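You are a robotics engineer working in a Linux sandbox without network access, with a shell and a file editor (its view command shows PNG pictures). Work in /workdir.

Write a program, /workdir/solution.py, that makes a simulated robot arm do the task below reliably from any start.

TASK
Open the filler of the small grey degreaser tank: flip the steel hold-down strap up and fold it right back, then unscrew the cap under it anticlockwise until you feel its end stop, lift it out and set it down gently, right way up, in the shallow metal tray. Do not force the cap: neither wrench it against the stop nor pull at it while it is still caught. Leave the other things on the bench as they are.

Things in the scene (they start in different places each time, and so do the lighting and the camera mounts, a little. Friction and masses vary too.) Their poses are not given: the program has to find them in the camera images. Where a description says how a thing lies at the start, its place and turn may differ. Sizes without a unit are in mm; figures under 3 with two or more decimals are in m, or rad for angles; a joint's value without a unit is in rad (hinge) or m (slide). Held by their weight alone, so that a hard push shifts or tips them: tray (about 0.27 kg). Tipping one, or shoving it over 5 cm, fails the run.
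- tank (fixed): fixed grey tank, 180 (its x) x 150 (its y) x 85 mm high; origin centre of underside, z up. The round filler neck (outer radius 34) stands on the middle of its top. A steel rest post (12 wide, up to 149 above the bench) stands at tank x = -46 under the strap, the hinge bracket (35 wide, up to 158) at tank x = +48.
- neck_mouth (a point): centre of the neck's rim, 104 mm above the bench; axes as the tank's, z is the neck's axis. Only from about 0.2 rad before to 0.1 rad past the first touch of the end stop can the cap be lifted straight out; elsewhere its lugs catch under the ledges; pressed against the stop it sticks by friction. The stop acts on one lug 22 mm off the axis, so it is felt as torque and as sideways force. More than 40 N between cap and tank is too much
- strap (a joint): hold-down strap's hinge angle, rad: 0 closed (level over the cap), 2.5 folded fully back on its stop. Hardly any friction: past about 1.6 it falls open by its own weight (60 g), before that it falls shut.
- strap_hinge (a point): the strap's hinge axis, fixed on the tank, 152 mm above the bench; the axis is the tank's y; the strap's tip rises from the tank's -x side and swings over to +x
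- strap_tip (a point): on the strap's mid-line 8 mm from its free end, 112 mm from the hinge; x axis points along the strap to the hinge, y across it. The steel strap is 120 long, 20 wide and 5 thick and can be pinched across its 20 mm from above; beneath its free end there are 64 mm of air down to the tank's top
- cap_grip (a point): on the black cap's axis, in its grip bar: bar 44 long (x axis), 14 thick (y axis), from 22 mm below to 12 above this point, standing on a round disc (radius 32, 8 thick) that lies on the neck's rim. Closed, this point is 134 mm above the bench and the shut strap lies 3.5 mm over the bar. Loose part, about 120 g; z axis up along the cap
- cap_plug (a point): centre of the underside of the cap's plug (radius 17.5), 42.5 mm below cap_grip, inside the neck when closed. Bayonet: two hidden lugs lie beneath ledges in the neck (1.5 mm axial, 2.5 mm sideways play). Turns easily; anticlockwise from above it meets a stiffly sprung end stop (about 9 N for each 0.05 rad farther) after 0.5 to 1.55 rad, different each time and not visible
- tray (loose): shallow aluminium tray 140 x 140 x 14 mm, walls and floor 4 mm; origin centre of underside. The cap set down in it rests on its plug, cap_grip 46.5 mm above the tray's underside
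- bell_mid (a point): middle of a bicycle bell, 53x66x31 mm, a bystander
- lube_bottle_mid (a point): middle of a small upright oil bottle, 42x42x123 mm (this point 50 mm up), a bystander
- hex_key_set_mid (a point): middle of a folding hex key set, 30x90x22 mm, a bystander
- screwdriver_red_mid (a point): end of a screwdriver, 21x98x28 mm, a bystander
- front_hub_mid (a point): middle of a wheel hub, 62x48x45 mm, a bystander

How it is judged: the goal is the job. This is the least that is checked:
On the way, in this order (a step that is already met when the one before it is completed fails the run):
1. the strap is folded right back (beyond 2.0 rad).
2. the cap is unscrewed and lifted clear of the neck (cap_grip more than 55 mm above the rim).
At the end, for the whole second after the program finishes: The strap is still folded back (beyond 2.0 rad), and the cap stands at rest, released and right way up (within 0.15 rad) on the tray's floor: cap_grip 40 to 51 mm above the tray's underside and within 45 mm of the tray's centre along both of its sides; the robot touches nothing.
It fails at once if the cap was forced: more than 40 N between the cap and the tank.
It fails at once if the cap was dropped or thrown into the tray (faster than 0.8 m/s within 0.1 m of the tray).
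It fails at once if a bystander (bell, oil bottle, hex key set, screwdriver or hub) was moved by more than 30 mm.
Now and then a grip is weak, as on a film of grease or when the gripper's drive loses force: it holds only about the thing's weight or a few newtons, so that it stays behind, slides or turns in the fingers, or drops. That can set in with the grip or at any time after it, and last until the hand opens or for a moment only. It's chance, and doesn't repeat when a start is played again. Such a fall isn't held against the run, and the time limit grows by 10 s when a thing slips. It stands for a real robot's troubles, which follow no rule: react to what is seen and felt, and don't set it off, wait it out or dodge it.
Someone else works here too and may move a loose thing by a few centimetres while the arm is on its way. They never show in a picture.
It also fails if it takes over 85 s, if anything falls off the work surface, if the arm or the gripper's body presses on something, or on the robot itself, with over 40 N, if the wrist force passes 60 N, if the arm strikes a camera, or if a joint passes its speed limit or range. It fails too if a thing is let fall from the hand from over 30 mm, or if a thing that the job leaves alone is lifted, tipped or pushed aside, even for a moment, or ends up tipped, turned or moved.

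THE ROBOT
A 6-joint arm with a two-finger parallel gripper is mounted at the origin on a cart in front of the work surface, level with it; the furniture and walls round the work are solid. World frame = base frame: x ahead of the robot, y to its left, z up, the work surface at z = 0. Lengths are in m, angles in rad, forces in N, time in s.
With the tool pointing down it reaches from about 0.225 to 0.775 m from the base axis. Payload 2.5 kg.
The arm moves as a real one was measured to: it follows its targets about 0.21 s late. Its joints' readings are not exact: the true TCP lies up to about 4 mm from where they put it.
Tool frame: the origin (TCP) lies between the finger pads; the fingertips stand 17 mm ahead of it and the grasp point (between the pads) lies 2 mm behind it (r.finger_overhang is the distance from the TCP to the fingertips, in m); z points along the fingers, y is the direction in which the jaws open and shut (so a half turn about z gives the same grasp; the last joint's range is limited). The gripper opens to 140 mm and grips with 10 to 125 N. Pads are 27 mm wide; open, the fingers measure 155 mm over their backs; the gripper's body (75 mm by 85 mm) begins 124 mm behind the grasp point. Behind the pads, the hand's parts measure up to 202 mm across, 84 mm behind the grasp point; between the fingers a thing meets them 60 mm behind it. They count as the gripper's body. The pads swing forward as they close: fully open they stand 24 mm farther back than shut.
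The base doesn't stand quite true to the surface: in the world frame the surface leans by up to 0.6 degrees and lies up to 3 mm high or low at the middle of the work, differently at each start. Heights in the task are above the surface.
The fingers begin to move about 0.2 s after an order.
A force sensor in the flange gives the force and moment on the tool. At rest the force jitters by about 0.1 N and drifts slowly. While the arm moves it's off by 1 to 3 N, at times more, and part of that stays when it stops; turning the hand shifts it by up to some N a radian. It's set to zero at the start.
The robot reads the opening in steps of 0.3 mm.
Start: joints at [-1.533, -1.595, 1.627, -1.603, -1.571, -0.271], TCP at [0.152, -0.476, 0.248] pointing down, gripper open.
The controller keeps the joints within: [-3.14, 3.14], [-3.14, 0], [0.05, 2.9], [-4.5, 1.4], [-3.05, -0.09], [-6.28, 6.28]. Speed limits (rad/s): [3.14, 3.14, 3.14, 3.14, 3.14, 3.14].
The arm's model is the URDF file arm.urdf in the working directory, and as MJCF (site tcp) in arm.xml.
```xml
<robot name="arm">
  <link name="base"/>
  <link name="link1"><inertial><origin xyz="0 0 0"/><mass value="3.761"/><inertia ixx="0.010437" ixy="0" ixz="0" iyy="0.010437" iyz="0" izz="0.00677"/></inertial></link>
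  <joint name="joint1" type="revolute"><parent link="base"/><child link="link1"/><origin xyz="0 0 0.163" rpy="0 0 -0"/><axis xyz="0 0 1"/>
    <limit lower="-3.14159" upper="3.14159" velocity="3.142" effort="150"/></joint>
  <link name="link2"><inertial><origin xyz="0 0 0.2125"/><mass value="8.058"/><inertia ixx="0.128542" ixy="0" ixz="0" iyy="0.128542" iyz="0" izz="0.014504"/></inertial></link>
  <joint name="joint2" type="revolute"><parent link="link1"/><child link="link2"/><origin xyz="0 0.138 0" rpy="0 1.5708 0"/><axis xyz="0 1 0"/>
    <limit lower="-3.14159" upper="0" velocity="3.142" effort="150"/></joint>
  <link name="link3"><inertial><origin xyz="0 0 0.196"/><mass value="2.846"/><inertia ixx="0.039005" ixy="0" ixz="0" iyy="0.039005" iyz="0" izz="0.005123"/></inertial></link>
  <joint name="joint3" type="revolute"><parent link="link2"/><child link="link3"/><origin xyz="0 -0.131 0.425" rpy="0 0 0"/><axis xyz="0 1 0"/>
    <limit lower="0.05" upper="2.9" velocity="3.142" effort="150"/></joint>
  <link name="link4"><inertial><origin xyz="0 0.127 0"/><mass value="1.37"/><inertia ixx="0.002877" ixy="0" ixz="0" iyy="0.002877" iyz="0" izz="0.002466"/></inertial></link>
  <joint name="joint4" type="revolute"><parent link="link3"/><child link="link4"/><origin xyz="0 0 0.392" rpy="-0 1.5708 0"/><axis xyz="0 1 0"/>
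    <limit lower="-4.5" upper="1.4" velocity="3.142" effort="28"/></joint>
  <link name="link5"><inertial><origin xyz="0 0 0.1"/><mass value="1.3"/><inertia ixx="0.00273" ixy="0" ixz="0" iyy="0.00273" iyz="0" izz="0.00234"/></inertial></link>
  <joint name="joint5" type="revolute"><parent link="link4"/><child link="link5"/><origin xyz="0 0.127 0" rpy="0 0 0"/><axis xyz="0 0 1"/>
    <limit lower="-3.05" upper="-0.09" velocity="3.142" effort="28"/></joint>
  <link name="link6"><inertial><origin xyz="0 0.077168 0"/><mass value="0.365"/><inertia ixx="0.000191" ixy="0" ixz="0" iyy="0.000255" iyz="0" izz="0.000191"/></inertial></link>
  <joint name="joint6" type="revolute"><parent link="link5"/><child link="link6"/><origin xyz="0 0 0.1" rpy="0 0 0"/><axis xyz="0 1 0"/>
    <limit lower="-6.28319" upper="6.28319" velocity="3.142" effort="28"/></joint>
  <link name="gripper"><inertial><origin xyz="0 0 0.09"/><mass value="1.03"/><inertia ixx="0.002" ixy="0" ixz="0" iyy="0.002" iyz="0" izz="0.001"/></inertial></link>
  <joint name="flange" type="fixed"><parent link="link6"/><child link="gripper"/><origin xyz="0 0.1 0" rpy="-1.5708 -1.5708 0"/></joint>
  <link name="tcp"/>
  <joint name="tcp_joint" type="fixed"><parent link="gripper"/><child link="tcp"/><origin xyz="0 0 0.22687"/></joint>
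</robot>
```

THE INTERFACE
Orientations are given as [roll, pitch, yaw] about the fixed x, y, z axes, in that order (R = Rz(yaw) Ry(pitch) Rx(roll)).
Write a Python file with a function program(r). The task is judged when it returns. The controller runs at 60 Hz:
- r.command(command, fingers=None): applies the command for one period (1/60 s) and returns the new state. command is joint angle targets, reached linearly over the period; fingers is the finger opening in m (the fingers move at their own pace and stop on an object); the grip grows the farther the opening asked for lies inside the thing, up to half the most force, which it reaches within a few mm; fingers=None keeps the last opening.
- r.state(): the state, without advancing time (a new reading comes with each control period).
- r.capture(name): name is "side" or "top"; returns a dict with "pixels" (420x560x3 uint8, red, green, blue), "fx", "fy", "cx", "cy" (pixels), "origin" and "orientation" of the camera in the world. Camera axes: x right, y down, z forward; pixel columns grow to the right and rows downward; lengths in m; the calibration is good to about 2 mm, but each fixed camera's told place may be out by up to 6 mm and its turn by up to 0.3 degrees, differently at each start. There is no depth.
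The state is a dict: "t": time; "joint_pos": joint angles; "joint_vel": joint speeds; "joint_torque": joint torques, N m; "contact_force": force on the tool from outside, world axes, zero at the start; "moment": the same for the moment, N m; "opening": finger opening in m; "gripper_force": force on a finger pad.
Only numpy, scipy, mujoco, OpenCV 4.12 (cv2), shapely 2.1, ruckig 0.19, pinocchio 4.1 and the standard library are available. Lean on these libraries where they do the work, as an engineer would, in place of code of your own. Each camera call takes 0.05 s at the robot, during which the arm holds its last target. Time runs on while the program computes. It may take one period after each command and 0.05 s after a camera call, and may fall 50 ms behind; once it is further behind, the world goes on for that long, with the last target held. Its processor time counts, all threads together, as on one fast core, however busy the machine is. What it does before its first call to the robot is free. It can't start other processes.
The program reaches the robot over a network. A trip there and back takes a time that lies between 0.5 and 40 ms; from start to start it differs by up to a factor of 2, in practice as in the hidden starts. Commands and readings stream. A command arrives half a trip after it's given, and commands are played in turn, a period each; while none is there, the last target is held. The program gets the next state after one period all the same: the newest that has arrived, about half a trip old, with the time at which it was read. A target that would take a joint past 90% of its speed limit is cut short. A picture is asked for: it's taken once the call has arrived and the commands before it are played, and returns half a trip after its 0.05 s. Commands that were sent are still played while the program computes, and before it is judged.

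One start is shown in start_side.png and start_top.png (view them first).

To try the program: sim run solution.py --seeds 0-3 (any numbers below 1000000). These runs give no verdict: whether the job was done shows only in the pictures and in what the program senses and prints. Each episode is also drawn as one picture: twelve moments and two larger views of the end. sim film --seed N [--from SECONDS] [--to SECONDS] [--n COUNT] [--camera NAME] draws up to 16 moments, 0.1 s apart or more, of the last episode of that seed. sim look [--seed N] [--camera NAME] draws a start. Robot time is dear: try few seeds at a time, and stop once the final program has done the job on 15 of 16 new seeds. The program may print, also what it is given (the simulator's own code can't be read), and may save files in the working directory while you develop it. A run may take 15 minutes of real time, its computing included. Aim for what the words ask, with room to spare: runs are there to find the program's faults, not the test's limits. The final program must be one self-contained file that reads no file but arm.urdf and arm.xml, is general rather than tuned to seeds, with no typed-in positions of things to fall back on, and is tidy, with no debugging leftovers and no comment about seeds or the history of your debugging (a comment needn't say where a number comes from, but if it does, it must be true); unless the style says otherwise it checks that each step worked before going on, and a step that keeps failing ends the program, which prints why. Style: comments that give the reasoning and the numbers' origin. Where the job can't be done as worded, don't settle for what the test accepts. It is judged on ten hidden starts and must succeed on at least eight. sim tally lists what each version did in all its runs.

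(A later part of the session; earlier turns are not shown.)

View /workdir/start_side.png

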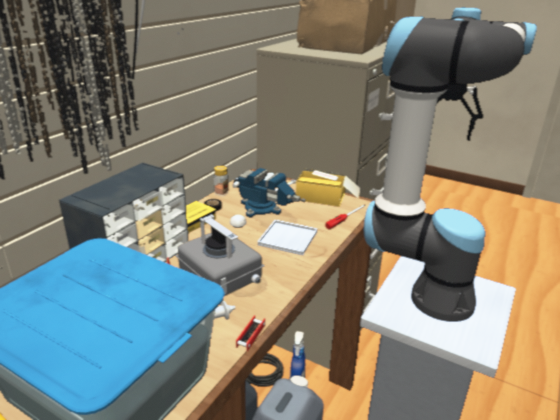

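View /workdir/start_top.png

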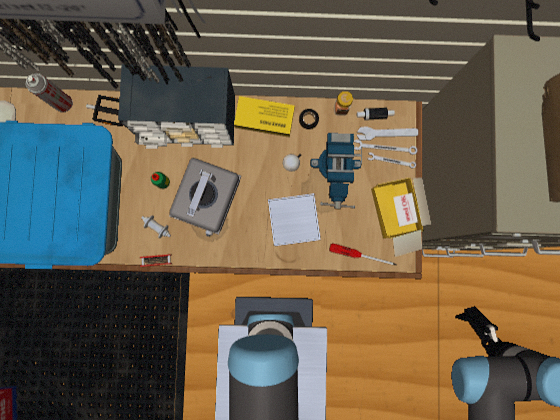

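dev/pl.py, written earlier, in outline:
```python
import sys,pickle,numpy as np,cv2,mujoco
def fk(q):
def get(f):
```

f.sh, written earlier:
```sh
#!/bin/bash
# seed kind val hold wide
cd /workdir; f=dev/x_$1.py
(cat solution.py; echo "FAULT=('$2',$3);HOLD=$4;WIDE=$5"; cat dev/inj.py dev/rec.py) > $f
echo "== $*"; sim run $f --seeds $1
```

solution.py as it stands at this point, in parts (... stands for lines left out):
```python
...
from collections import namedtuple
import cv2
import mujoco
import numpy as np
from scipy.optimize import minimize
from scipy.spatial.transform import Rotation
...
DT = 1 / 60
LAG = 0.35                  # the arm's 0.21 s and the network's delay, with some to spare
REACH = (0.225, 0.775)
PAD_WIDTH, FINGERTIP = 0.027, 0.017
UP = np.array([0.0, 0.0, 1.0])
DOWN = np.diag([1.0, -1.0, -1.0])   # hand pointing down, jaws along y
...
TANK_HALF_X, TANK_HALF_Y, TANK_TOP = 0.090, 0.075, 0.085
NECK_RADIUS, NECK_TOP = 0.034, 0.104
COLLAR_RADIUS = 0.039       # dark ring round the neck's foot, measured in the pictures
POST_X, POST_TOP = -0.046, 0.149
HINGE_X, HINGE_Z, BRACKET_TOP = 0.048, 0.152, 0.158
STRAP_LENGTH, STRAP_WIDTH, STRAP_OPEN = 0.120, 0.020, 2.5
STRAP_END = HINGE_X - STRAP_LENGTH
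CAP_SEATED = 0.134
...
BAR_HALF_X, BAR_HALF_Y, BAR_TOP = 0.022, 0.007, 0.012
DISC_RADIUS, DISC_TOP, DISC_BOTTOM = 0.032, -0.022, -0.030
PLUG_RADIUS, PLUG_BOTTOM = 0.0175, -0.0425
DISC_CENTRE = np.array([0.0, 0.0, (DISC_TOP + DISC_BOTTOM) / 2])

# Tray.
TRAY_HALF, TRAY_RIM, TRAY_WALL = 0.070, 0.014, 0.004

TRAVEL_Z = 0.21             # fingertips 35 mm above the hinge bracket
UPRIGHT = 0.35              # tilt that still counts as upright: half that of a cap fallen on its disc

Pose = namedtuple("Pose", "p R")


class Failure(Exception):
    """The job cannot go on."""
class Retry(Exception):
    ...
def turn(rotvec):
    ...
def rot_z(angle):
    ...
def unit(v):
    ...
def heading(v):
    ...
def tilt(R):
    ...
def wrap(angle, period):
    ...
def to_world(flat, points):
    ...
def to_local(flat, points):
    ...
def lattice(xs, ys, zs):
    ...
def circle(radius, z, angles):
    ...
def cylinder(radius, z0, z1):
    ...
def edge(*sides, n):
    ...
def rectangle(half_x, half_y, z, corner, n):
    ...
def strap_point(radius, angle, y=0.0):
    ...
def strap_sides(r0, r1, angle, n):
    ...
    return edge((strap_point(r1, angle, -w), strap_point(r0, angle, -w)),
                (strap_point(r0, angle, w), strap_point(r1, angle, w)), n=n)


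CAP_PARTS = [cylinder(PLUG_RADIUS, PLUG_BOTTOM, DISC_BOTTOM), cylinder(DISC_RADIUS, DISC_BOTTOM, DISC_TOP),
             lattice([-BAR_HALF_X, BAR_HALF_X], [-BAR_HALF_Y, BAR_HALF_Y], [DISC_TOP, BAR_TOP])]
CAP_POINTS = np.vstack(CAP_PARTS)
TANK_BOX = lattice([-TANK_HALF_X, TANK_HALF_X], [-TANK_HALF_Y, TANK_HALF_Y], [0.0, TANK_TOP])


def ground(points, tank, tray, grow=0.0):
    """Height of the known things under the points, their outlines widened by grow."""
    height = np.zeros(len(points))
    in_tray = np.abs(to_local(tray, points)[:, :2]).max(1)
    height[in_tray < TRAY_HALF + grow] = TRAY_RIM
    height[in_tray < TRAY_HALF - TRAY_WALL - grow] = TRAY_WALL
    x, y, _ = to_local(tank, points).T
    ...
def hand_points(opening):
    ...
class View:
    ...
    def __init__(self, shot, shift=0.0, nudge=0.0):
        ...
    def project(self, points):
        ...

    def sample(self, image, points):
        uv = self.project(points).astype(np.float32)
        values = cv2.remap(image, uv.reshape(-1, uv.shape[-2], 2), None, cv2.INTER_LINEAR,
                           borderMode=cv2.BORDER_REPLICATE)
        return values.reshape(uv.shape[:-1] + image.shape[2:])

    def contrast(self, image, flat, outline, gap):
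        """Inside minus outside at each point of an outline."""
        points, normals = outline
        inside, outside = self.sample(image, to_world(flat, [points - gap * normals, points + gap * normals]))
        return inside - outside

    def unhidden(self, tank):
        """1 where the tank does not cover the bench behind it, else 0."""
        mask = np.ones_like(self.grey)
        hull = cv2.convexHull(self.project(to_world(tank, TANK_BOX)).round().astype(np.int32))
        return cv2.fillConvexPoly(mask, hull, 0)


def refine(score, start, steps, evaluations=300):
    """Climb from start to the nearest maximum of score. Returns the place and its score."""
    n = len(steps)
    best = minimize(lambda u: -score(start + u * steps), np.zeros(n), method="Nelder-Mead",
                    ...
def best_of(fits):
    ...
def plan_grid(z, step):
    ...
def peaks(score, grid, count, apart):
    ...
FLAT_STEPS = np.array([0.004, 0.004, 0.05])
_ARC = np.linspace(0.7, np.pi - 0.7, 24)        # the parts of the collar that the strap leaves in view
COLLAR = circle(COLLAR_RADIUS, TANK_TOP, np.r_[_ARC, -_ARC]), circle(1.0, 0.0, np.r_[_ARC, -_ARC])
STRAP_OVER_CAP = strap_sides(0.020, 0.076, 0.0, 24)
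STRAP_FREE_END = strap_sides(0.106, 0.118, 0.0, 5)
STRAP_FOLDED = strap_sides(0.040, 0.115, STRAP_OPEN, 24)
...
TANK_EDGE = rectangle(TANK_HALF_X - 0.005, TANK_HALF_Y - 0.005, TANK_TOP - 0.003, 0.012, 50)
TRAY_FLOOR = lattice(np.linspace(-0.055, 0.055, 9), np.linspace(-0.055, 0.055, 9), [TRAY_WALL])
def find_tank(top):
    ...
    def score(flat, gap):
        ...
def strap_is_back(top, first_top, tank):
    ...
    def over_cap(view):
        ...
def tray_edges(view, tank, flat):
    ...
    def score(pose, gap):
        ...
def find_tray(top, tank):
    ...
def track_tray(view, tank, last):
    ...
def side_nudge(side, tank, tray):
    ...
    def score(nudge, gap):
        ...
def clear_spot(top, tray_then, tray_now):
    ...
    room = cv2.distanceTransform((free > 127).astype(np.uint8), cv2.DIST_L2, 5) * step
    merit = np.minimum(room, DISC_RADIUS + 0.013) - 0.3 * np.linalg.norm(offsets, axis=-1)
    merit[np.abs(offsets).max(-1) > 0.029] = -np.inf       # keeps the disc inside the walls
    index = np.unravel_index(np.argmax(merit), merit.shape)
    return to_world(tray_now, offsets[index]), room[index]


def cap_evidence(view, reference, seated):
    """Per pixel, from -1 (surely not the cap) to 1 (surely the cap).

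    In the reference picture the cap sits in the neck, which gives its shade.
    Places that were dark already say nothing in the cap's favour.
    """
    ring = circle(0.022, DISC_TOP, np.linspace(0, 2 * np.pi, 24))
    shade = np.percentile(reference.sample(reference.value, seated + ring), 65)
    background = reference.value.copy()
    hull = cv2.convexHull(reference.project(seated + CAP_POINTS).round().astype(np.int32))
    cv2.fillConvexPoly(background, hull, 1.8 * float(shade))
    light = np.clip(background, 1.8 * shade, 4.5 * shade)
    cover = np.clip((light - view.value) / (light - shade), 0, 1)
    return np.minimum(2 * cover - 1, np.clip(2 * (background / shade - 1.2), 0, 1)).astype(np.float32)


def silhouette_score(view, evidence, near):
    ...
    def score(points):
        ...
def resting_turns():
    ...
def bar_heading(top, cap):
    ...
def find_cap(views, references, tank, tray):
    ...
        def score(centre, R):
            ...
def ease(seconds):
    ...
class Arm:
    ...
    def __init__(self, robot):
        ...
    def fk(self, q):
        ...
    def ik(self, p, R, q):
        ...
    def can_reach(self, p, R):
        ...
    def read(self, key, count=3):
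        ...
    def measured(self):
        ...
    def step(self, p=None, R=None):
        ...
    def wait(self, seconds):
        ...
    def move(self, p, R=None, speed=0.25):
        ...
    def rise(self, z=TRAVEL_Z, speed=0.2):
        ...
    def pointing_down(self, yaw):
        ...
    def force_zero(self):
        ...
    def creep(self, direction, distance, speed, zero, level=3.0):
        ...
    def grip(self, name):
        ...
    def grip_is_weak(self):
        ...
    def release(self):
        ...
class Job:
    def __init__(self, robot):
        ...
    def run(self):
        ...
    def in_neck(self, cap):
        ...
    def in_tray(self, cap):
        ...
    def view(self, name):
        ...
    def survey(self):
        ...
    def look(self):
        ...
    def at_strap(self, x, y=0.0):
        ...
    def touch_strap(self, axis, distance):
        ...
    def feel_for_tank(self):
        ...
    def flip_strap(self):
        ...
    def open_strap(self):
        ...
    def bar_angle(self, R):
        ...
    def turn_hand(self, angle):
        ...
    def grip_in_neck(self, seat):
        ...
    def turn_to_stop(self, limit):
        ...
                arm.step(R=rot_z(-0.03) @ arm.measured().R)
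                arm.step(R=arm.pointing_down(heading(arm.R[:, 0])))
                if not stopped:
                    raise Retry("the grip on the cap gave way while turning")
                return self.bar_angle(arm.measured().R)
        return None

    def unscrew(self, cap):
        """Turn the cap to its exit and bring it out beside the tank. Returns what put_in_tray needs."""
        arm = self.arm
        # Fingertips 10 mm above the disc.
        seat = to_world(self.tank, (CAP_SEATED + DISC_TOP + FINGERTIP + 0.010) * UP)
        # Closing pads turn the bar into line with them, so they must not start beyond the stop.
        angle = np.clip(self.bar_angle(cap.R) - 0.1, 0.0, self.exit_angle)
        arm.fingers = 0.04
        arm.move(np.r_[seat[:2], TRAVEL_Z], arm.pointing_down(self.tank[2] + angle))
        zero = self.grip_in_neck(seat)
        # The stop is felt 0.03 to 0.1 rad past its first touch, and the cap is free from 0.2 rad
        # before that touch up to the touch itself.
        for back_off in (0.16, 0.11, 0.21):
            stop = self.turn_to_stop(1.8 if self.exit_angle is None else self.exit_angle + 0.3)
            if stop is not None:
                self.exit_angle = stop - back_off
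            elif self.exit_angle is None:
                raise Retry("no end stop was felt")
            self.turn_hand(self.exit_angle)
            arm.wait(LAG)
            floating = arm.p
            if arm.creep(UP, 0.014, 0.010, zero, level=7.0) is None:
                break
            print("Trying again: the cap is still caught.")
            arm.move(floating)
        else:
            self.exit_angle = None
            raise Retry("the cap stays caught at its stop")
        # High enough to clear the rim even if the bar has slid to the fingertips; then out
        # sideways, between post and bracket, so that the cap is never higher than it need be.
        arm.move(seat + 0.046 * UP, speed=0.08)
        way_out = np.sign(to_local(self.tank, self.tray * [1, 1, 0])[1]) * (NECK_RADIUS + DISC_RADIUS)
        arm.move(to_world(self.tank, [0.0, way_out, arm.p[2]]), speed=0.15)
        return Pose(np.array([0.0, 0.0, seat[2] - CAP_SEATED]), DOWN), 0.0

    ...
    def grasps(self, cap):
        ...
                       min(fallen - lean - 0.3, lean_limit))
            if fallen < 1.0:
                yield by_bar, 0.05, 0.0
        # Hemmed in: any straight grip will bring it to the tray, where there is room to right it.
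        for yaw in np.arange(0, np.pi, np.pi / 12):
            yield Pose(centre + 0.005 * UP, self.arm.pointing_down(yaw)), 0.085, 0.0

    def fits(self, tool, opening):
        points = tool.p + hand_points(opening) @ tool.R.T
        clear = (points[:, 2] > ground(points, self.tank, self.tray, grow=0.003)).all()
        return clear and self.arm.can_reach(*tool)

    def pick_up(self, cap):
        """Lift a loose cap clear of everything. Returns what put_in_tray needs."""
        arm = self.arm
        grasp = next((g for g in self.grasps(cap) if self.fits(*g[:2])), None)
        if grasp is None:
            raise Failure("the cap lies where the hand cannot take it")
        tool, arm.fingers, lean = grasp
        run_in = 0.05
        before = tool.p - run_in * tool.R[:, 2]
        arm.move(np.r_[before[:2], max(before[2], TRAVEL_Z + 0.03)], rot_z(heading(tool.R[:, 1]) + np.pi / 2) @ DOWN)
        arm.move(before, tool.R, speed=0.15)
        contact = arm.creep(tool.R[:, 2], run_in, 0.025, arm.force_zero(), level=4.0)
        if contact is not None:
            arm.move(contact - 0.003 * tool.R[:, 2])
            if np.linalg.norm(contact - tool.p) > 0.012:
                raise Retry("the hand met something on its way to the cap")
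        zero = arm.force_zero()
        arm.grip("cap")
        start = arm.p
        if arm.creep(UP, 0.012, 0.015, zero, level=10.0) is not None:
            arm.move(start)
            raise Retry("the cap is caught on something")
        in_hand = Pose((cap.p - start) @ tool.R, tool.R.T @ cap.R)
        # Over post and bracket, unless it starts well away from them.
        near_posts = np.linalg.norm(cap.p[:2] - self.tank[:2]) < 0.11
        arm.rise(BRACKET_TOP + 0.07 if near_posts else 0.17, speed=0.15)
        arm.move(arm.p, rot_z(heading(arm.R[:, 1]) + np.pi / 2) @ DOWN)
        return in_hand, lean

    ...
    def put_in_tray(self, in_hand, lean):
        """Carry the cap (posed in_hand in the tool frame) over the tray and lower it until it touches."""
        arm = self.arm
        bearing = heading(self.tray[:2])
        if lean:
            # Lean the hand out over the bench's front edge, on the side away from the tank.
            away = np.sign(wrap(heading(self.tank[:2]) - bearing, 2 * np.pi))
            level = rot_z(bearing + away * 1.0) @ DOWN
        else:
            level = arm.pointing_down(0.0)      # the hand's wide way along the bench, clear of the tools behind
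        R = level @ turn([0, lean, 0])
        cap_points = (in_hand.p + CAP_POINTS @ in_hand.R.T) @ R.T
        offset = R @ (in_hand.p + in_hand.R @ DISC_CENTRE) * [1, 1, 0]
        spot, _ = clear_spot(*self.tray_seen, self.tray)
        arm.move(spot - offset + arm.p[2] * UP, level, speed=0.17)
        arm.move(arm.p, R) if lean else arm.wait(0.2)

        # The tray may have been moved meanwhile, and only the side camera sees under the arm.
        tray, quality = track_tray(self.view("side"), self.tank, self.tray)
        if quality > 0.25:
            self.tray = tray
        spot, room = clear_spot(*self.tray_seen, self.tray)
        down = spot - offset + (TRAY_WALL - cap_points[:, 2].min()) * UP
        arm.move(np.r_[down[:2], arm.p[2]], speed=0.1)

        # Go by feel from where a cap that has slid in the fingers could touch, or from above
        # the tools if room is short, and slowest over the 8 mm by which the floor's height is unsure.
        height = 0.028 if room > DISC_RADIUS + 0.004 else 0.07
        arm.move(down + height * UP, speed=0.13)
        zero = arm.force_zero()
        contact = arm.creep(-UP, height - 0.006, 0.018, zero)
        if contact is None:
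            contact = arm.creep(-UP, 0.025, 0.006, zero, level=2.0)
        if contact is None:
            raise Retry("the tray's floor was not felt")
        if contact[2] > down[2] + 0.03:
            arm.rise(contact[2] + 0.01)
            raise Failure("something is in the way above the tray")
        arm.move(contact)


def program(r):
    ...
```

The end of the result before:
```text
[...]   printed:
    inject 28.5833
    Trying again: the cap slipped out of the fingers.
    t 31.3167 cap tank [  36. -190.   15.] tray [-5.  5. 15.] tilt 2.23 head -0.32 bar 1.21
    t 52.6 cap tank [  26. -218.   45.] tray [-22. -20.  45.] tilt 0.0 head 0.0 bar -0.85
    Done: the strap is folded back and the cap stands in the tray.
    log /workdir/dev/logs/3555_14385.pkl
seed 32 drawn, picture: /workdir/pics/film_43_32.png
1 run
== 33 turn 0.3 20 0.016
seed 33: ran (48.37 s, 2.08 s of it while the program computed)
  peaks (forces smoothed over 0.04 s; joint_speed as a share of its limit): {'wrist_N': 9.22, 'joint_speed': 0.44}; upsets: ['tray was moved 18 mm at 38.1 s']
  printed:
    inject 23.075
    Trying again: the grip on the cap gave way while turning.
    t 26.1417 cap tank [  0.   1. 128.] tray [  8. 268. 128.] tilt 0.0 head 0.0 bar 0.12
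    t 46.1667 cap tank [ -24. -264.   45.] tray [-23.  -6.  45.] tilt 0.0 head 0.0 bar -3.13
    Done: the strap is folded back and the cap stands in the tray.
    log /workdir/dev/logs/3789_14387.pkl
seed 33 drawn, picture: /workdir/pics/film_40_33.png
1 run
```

```bash
cd /workdir/dev; python pl.py logs/3245_14383.pkl 22 52; python pl.py logs/3555_14385.pkl 27 53 /tmp/q.png; cd ..; sim film --seed 32 --from 28.4 --to 52 --n 16
```

View /tmp/p.png

View /tmp/q.png

```text
picture: /workdir/pics/part_0_32.png
```

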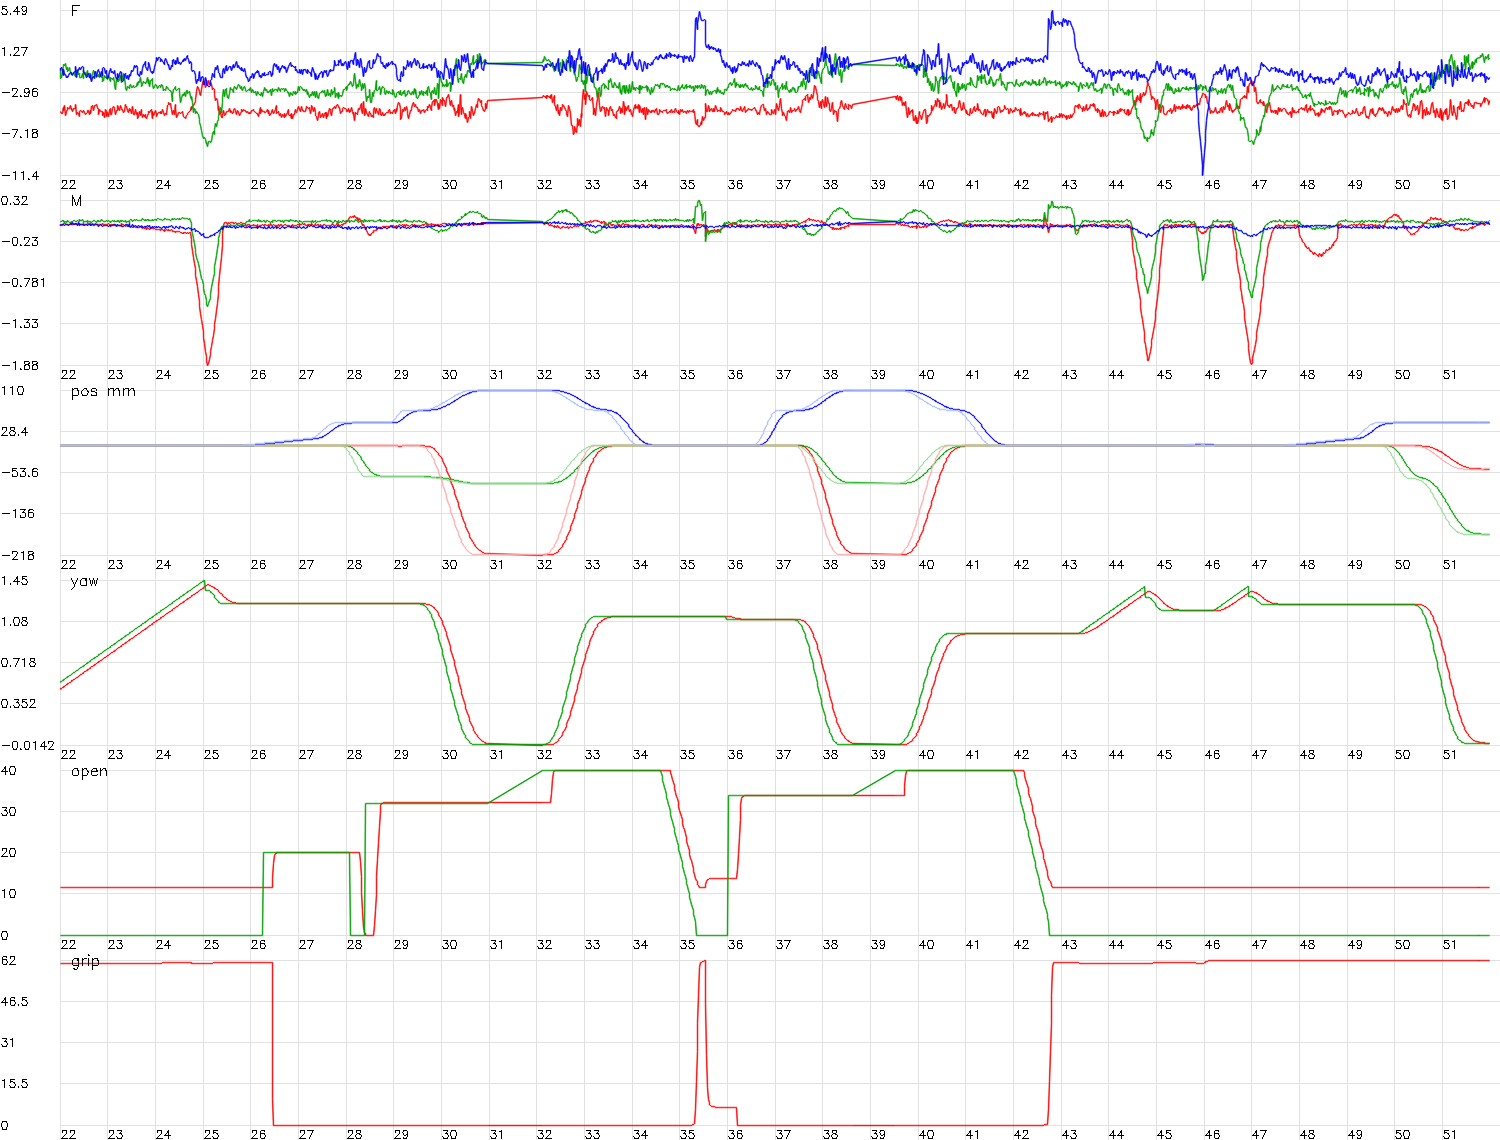

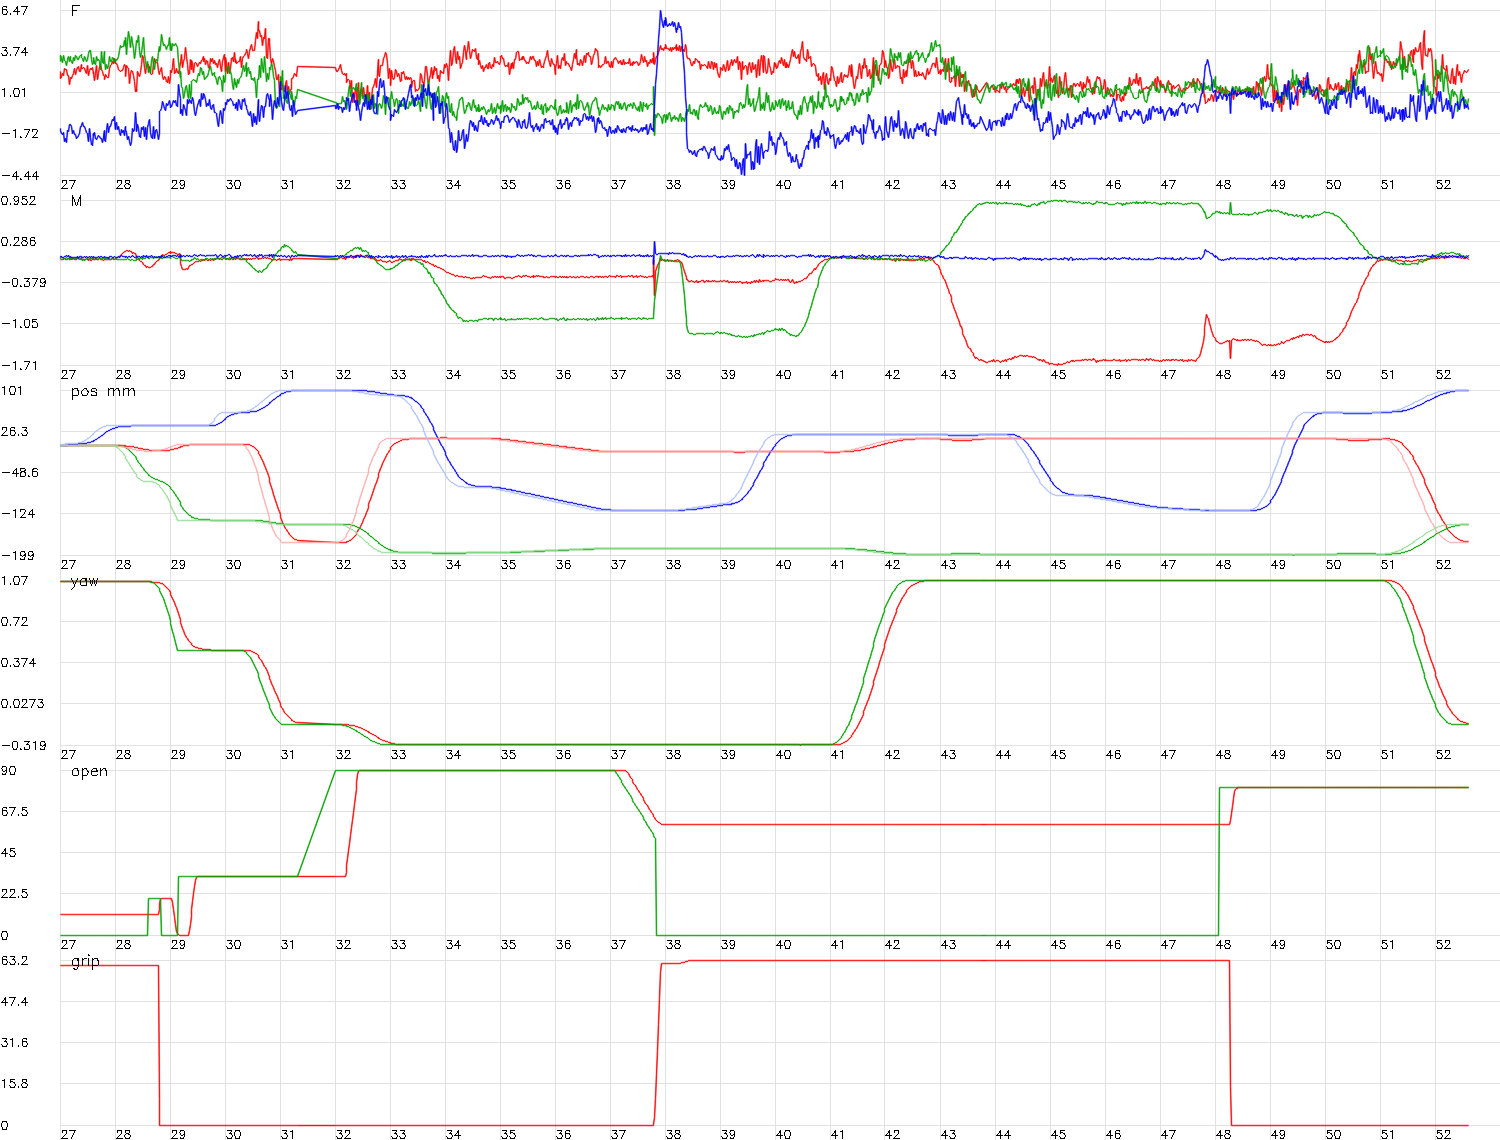

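View /workdir/pics/part_0_32.png

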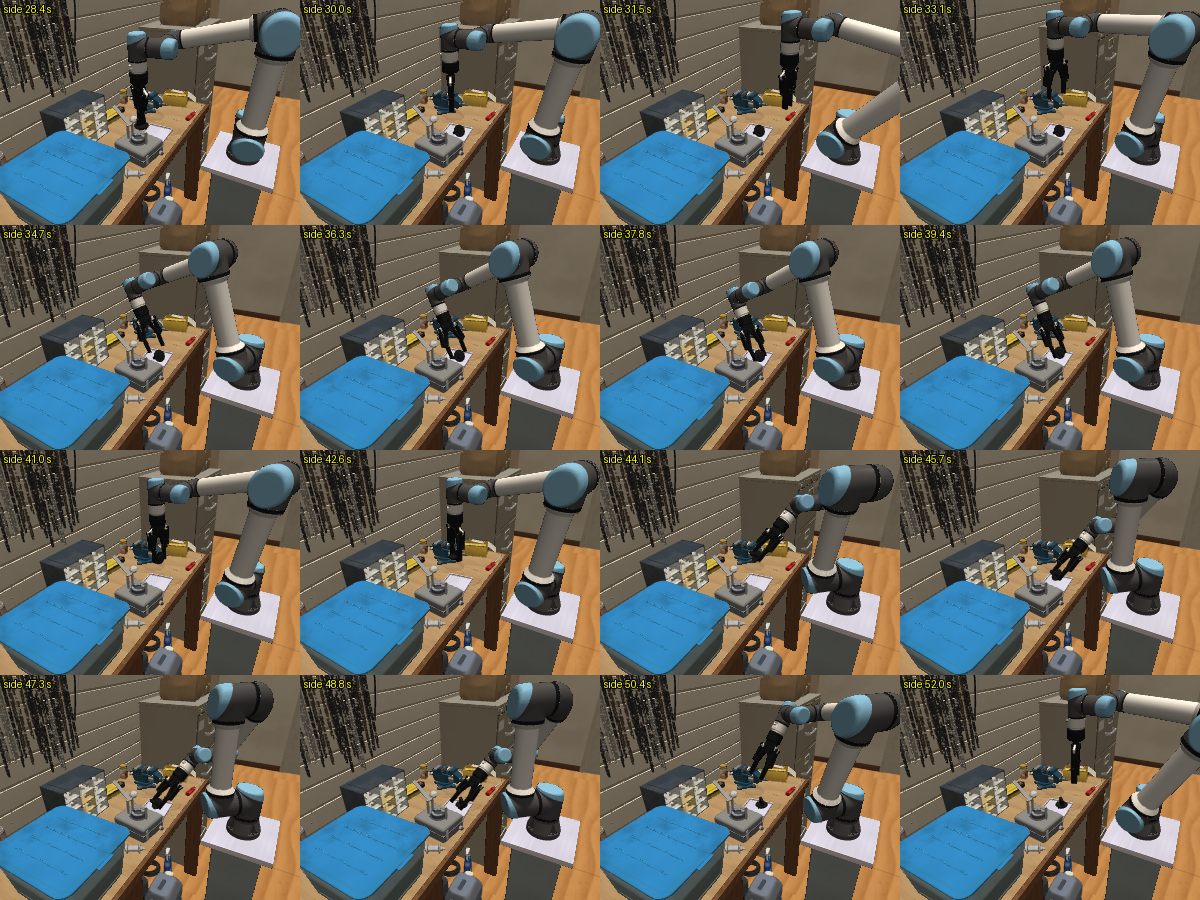

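```bash
cd /workdir/dev; cat > t4.py <<'E'
import sys; sys.path.insert(0,'/workdir')
from solution import *; from pl import get
np.set_printoptions(precision=3,suppress=True,linewidth=200)
for f,t in (('3554_14359',1.9),('3486_14351',29.0),('3499_14422',27.8),('3432_14478',1.7),('3273_14393',29.3),('3662_14399',2.1),('3245_14383',1.9),('3789_14387',38.1)):
    L=get(f'logs/{f}.pkl');v=View(L['shots'][0][2]);tank=find_tank(v);tray=find_tray(v,tank)
    p=L['p'][np.searchsorted(L['t'],t)][:3];d=np.linalg.norm(L['p'][:,:3]-tray*[1,1,0],axis=1)
    print(f,p,tray,round(np.linalg.norm(p-tray*[1,1,0]),3),round(np.linalg.norm(p[:2]-tray[:2]),3),'min before',d[L['t']<t-.2].min().round(3),[(s[0],round(s[1]['t'],1)) for s in L['shots']][-4:])
E
python t4.py
```

```text
3554_14359 [ 0.282 -0.041  0.219] [ 0.473  0.006 -0.041] 0.294 0.197 min before 0.355 [('top', 17.0), ('side', 17.1), ('top', 26.4), ('side', 26.5)]
3486_14351 [0.489 0.021 0.175] [ 0.444 -0.065 -0.192] 0.2 0.097 min before 0.222 [('top', 29.9), ('side', 29.9), ('top', 36.8), ('side', 36.9)]
3499_14422 [0.521 0.076 0.183] [ 0.511 -0.016 -0.296] 0.205 0.092 min before 0.21 [('top', 28.7), ('side', 28.8), ('top', 35.8), ('side', 35.9)]
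3432_14478 [ 0.296 -0.244  0.232] [ 0.431 -0.178 -0.21 ] 0.277 0.151 min before 0.339 [('side', 18.2), ('side', 30.3), ('top', 37.6), ('side', 37.6)]
3273_14393 [ 0.474 -0.058  0.185] [ 0.46  -0.185  0.246] 0.224 0.127 min before 0.258 [('side', 16.9), ('side', 30.3), ('top', 38.3), ('side', 38.4)]
3662_14399 [ 0.293 -0.125  0.228] [ 0.46  -0.169 -0.116] 0.286 0.173 min before 0.318 [('side', 18.4), ('side', 32.2), ('top', 39.4), ('side', 39.4)]
3245_14383 [ 0.341 -0.13   0.223] [ 0.445 -0.14   0.111] 0.247 0.105 min before 0.288 [('side', 38.7), ('side', 51.8), ('top', 59.3), ('side', 59.4)]
3789_14387 [ 0.5   -0.012  0.185] [ 0.461 -0.131 -0.25 ] 0.224 0.126 min before 0.247 [('side', 26.2), ('side', 39.0), ('top', 46.2), ('side', 46.3)]
```

```bash
cd /workdir; python - <<'E'
s=open('solution.py').read()
def rep(a,b):
    global s
    assert s.count(a)==1,a
    s=s.replace(a,b)
rep('''def cap_evidence(''','''def over_clutter(top, tank, tray, points):
    """Whether any low point lies where the top camera saw neither bench, tank nor tray."""
    low = points[points[:, 2] < CLUTTER_TOP]
    if not len(low):
        return False
    wood = np.median(top.sample(top.cool, to_world(tray, circle(0.11, 0.0, np.linspace(0, 2 * np.pi, 60)))))
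    clutter = (np.abs(top.cool - wood) > 0.3).astype(np.float32)
    for flat, box in ((tank, TANK_BOX), (tray, TRAY_BOX)):
        cv2.fillConvexPoly(clutter, top.outline(to_world(flat, box * [1.08, 1.08, 1.0])), 0)
    return top.sample(clutter, low).max() > 0.9


def cap_evidence(''')
rep('''    def unhidden(self, tank):
        """1 where the tank does not cover the bench behind it, else 0."""
        mask = np.ones_like(self.grey)
        hull = cv2.convexHull(self.project(to_world(tank, TANK_BOX)).round().astype(np.int32))
        return cv2.fillConvexPoly(mask, hull, 0)
''','''    def outline(self, points):
        return cv2.convexHull(self.project(points).round().astype(np.int32))

    def unhidden(self, tank):
        """1 where the tank does not cover the bench behind it, else 0."""
        return cv2.fillConvexPoly(np.ones_like(self.grey), self.outline(to_world(tank, TANK_BOX)), 0)
''')
rep('''    hull = cv2.convexHull(reference.project(seated + CAP_POINTS).round().astype(np.int32))
    cv2.fillConvexPoly(background, hull, 1.8 * float(shade))''','''    cv2.fillConvexPoly(background, reference.outline(seated + CAP_POINTS), 1.8 * float(shade))''')
rep('''    def contrast(self, image, flat, outline, gap):
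        """Inside minus outside at each point of an outline."""
        points, normals = outline
''','''    def contrast(self, image, flat, border, gap):
        """Inside minus outside at each point of a border (points, outward normals)."""
        points, normals = border
''')
rep('''[0.0, TANK_TOP])

''','''[0.0, TANK_TOP])
TRAY_BOX = lattice([-TRAY_HALF, TRAY_HALF], [-TRAY_HALF, TRAY_HALF], [0.0, TRAY_RIM])

''')
rep('''UPRIGHT = 0.35 ''','''CLUTTER_TOP = 0.15          # the tallest thing near the work, the vice, measures 0.14 in the pictures
UPRIGHT = 0.35 ''')
rep('''    def fits(self, tool, opening):
        points = tool.p + hand_points(opening) @ tool.R.T
        clear = (points[:, 2] > ground(points, self.tank, self.tray, grow=0.003)).all()
        return clear and self.arm.can_reach(*tool)
''','''    def fits(self, tool, opening):
        """The hand can get there, and is clear of bench, tank and tray."""
        points = tool.p + hand_points(opening) @ tool.R.T
        clear = (points[:, 2] > ground(points, self.tank, self.tray, grow=0.003)).all()
        return clear and self.arm.can_reach(*tool)

    def crowded(self, tool, opening):
        """The hand might meet one of the other things on the bench."""
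        top, tray = self.tray_seen
        return over_clutter(top, self.tank, tray, tool.p + hand_points(opening) @ tool.R.T)
''')
rep('''        grasp = next((g for g in self.grasps(cap) if self.fits(*g[:2])), None)
        if grasp is None:
            raise Failure("the cap lies where the hand cannot take it")
        tool, arm.fingers, lean = grasp
        run_in = 0.05
''','''        usable = [grasp for grasp in self.grasps(cap) if self.fits(*grasp[:2])]
        if not usable:
            raise Failure("the cap lies where the hand cannot take it")
        # What the camera cannot rule out is not always in the way, so a crowded grasp is
        # kept as the last choice, and approached by feel from higher up.
        useful = [grasp for grasp in usable if grasp[2] > 0] or usable
        tool, arm.fingers, lean = min(useful, key=lambda grasp: self.crowded(*grasp[:2]))
        run_in = 0.08 if self.crowded(tool, arm.fingers) else 0.05
''')
rep('''        start = arm.p
        if arm.creep(UP, 0.012, 0.015, zero, level=10.0) is not None:
            arm.move(start)
            raise Retry("the cap is caught on something")
''','''        start = arm.p
        if not self.lift_off(zero):
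            raise Retry("the cap is caught on something")
''')
rep('''            floating = arm.p
            if arm.creep(UP, 0.014, 0.010, zero, level=7.0) is None:
                break
            print("Trying again: the cap is still caught.")
            arm.move(floating)
''','''            if self.lift_off(zero):
                break
            print("Trying again: the cap is still caught.")
''')
rep('''    def unscrew(self, cap):''','''    def lift_off(self, zero):
        """Raise the cap by its plug's length. If it pulls back with 7 N (it weighs 1.2), put it back."""
        arm = self.arm
        start = arm.p
        free = arm.creep(UP, 0.014, 0.010, zero, level=7.0) is None
        weak = arm.grip_is_weak()
        if free and not weak:
            return True
        # A weakly held cap may have slid down, so the way back is by feel too.
        arm.creep(-UP, arm.p[2] - start[2], 0.010, zero)
        if weak:
            raise Retry("the grip on the cap gave way while lifting")
        return False

    def unscrew(self, cap):''')
rep('''        # The stop is felt 0.03 to 0.1 rad past its first touch, and the cap is free from 0.2 rad
        # before that touch up to the touch itself.
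        for back_off in (0.16, 0.11, 0.21):''','''        # The hand is springy, so the stop is felt about 0.1 rad past its first touch. The cap
        # is best lifted just short of that touch, where the lug is unloaded.
        for back_off in (0.125, 0.07, 0.18):''')
rep('''            level = rot_z(bearing + away * 1.0) @ DOWN
''','''            levels = [rot_z(bearing + away * swing) @ DOWN for swing in (1.0, 0.75, 1.3)]

            def hindrances(level):
                tool = Pose(to_world(self.tray, 0.035 * UP), level @ turn([0, lean, 0]))
                return not self.fits(tool, 0.08), self.crowded(tool, 0.08)

            level = min(levels, key=hindrances)
''')
rep('''        arm.move(arm.p, R) if lean else arm.wait(0.2)
''','''        arm.move(arm.p, R)
''')
open('solution.py','w').write(s)
E
dev/f.sh 34 side 0.012 15 0.02 > /tmp/o1 & dev/f.sh 35 lift 0.025 15 0.02 > /tmp/o2 & dev/f.sh 36 side 0.10 15 0.02 > /tmp/o3 & dev/f.sh 21 tray 0.16 15 0.02 > /tmp/o4 & wait; cat /tmp/o[1-4]
```

```text
== 34 side 0.012 15 0.02
seed 34: stopped at 35.88 s: the arm or the gripper's body pressed on something with over 40 N (arm wrist2 on slatwall_right_c0) (35.88 s, 1.12 s of it while the program computed)
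  peaks (forces smoothed over 0.04 s; joint_speed as a share of its limit): {'wrist_N': 9.93, 'joint_speed': 0.46}
  printed:
    inject 29.1167
    Trying again: the cap slipped out of the fingers.
    t 32.0167 cap tank [ 112. -185.   10.] tray [215. -28.  10.] tilt 2.22 head 0.03 bar 1.56
    log /workdir/dev/logs/3738_14232.pkl
seed 34 drawn, picture: /workdir/pics/film_47_34.png
1 run
== 35 lift 0.025 15 0.02
seed 35: ran (69.42 s, 3.52 s of it while the program computed)
  peaks (forces smoothed over 0.04 s; joint_speed as a share of its limit): {'wrist_N': 9.25, 'joint_speed': 0.56}; upsets: ['tray was moved 22 mm at 2.0 s']
  printed:
    Trying again: the grip on the cap gave way while turning.
    t 24.925 cap tank [ -0.  -0. 134.] tray [151. 231. 134.] tilt 0.0 head 0.0 bar -2.81
    Trying again: the grip on the cap gave way while turning.
    t 32.6333 cap tank [ -0.  -0. 134.] tray [151. 231. 134.] tilt 0.0 head 0.0 bar -2.77
    inject 44.8333
    Trying again: the cap slipped out of the fingers.
    t 47.9 cap tank [  1.  -0. 136.] tray [153. 230. 136.] tilt 0.0 head 0.0 bar -1.76
    t 67.0667 cap tank [-167. -219.   46.] tray [ 3. -1. 46.] tilt 0.0 head 0.0 bar -3.13
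    Done: the strap is folded back and the cap stands in the tray.
    log /workdir/dev/logs/3654_14322.pkl
seed 35 drawn, picture: /workdir/pics/film_44_35.png
1 run
== 36 side 0.10 15 0.02
seed 36: ran (53.36 s, 1.68 s of it while the program computed)
  peaks (forces smoothed over 0.04 s; joint_speed as a share of its limit): {'wrist_N': 9.56, 'joint_speed': 0.5}
  printed:
    inject 29.7917
    Trying again: the cap slipped out of the fingers.
    t 32.525 cap tank [ -23. -202.   39.] tray [ 58. 139.  39.] tilt 0.0 head 0.0 bar -2.81
    t 51.3083 cap tank [ -55. -350.   45.] tray [ 0. -0. 45.] tilt 0.0 head 0.0 bar 0.04
    Done: the strap is folded back and the cap stands in the tray.
    log /workdir/dev/logs/3493_14316.pkl
seed 36 drawn, picture: /workdir/pics/film_46_36.png
1 run
== 21 tray 0.16 15 0.02
seed 21: ran (37.67 s, 1.61 s of it while the program computed)
  peaks (forces smoothed over 0.04 s; joint_speed as a share of its limit): {'wrist_N': 9.2, 'joint_speed': 0.45}
  printed:
    inject 31.4917
    Trying again: the cap slipped out of the fingers.
    t 35.0083 cap tank [  55. -305.   45.] tray [-30. -11.  45.] tilt 0.0 head 0.0 bar -0.89
    Done: the strap is folded back and the cap stands in the tray.
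    log /workdir/dev/logs/3813_14520.pkl
seed 21 drawn, picture: /workdir/pics/film_45_21.png
1 run
```

View /workdir/pics/film_47_34.png

```bash
cd /workdir/dev; python pl.py logs/3654_14322.pkl 17 50; python - <<'E'
from pl import *
L=get('logs/3738_14232.pkl');print(L['p'][-1],L['cmd'][-1]);rows=pickle.load(open('logs/3738_14232.pkl','rb'))[0];q=rows[-1][2]['joint_pos'];print(q);fk(q);print(d.xpos.round(3))
E
```

View /tmp/p.png

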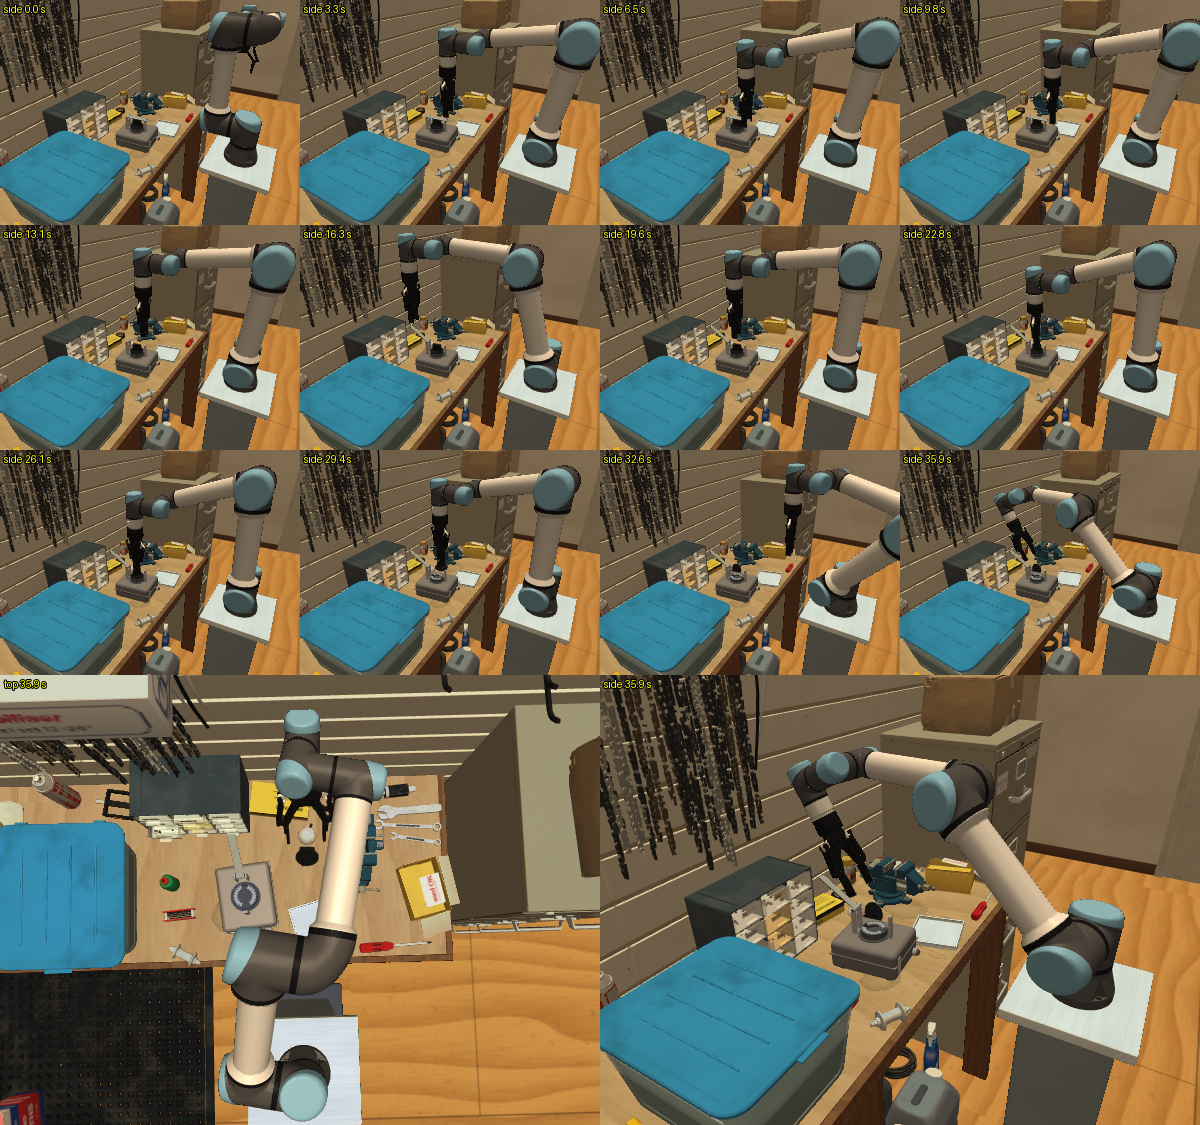

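```text
[ 0.64949728 -0.02815563  0.10551622  0.03038238] [ 0.6489594  -0.02806526  0.09429575  0.03052425]
[-0.195852 -0.730464  0.749592 -1.096236 -1.678764 -0.198828]
[[ 0.     0.     0.   ]
 [ 0.     0.     0.163]
 [ 0.027  0.135  0.163]
 [ 0.312 -0.055  0.447]
 [ 0.696 -0.131  0.439]
 [ 0.721 -0.006  0.439]
 [ 0.807 -0.024  0.392]
 [ 0.759 -0.025  0.304]]
```

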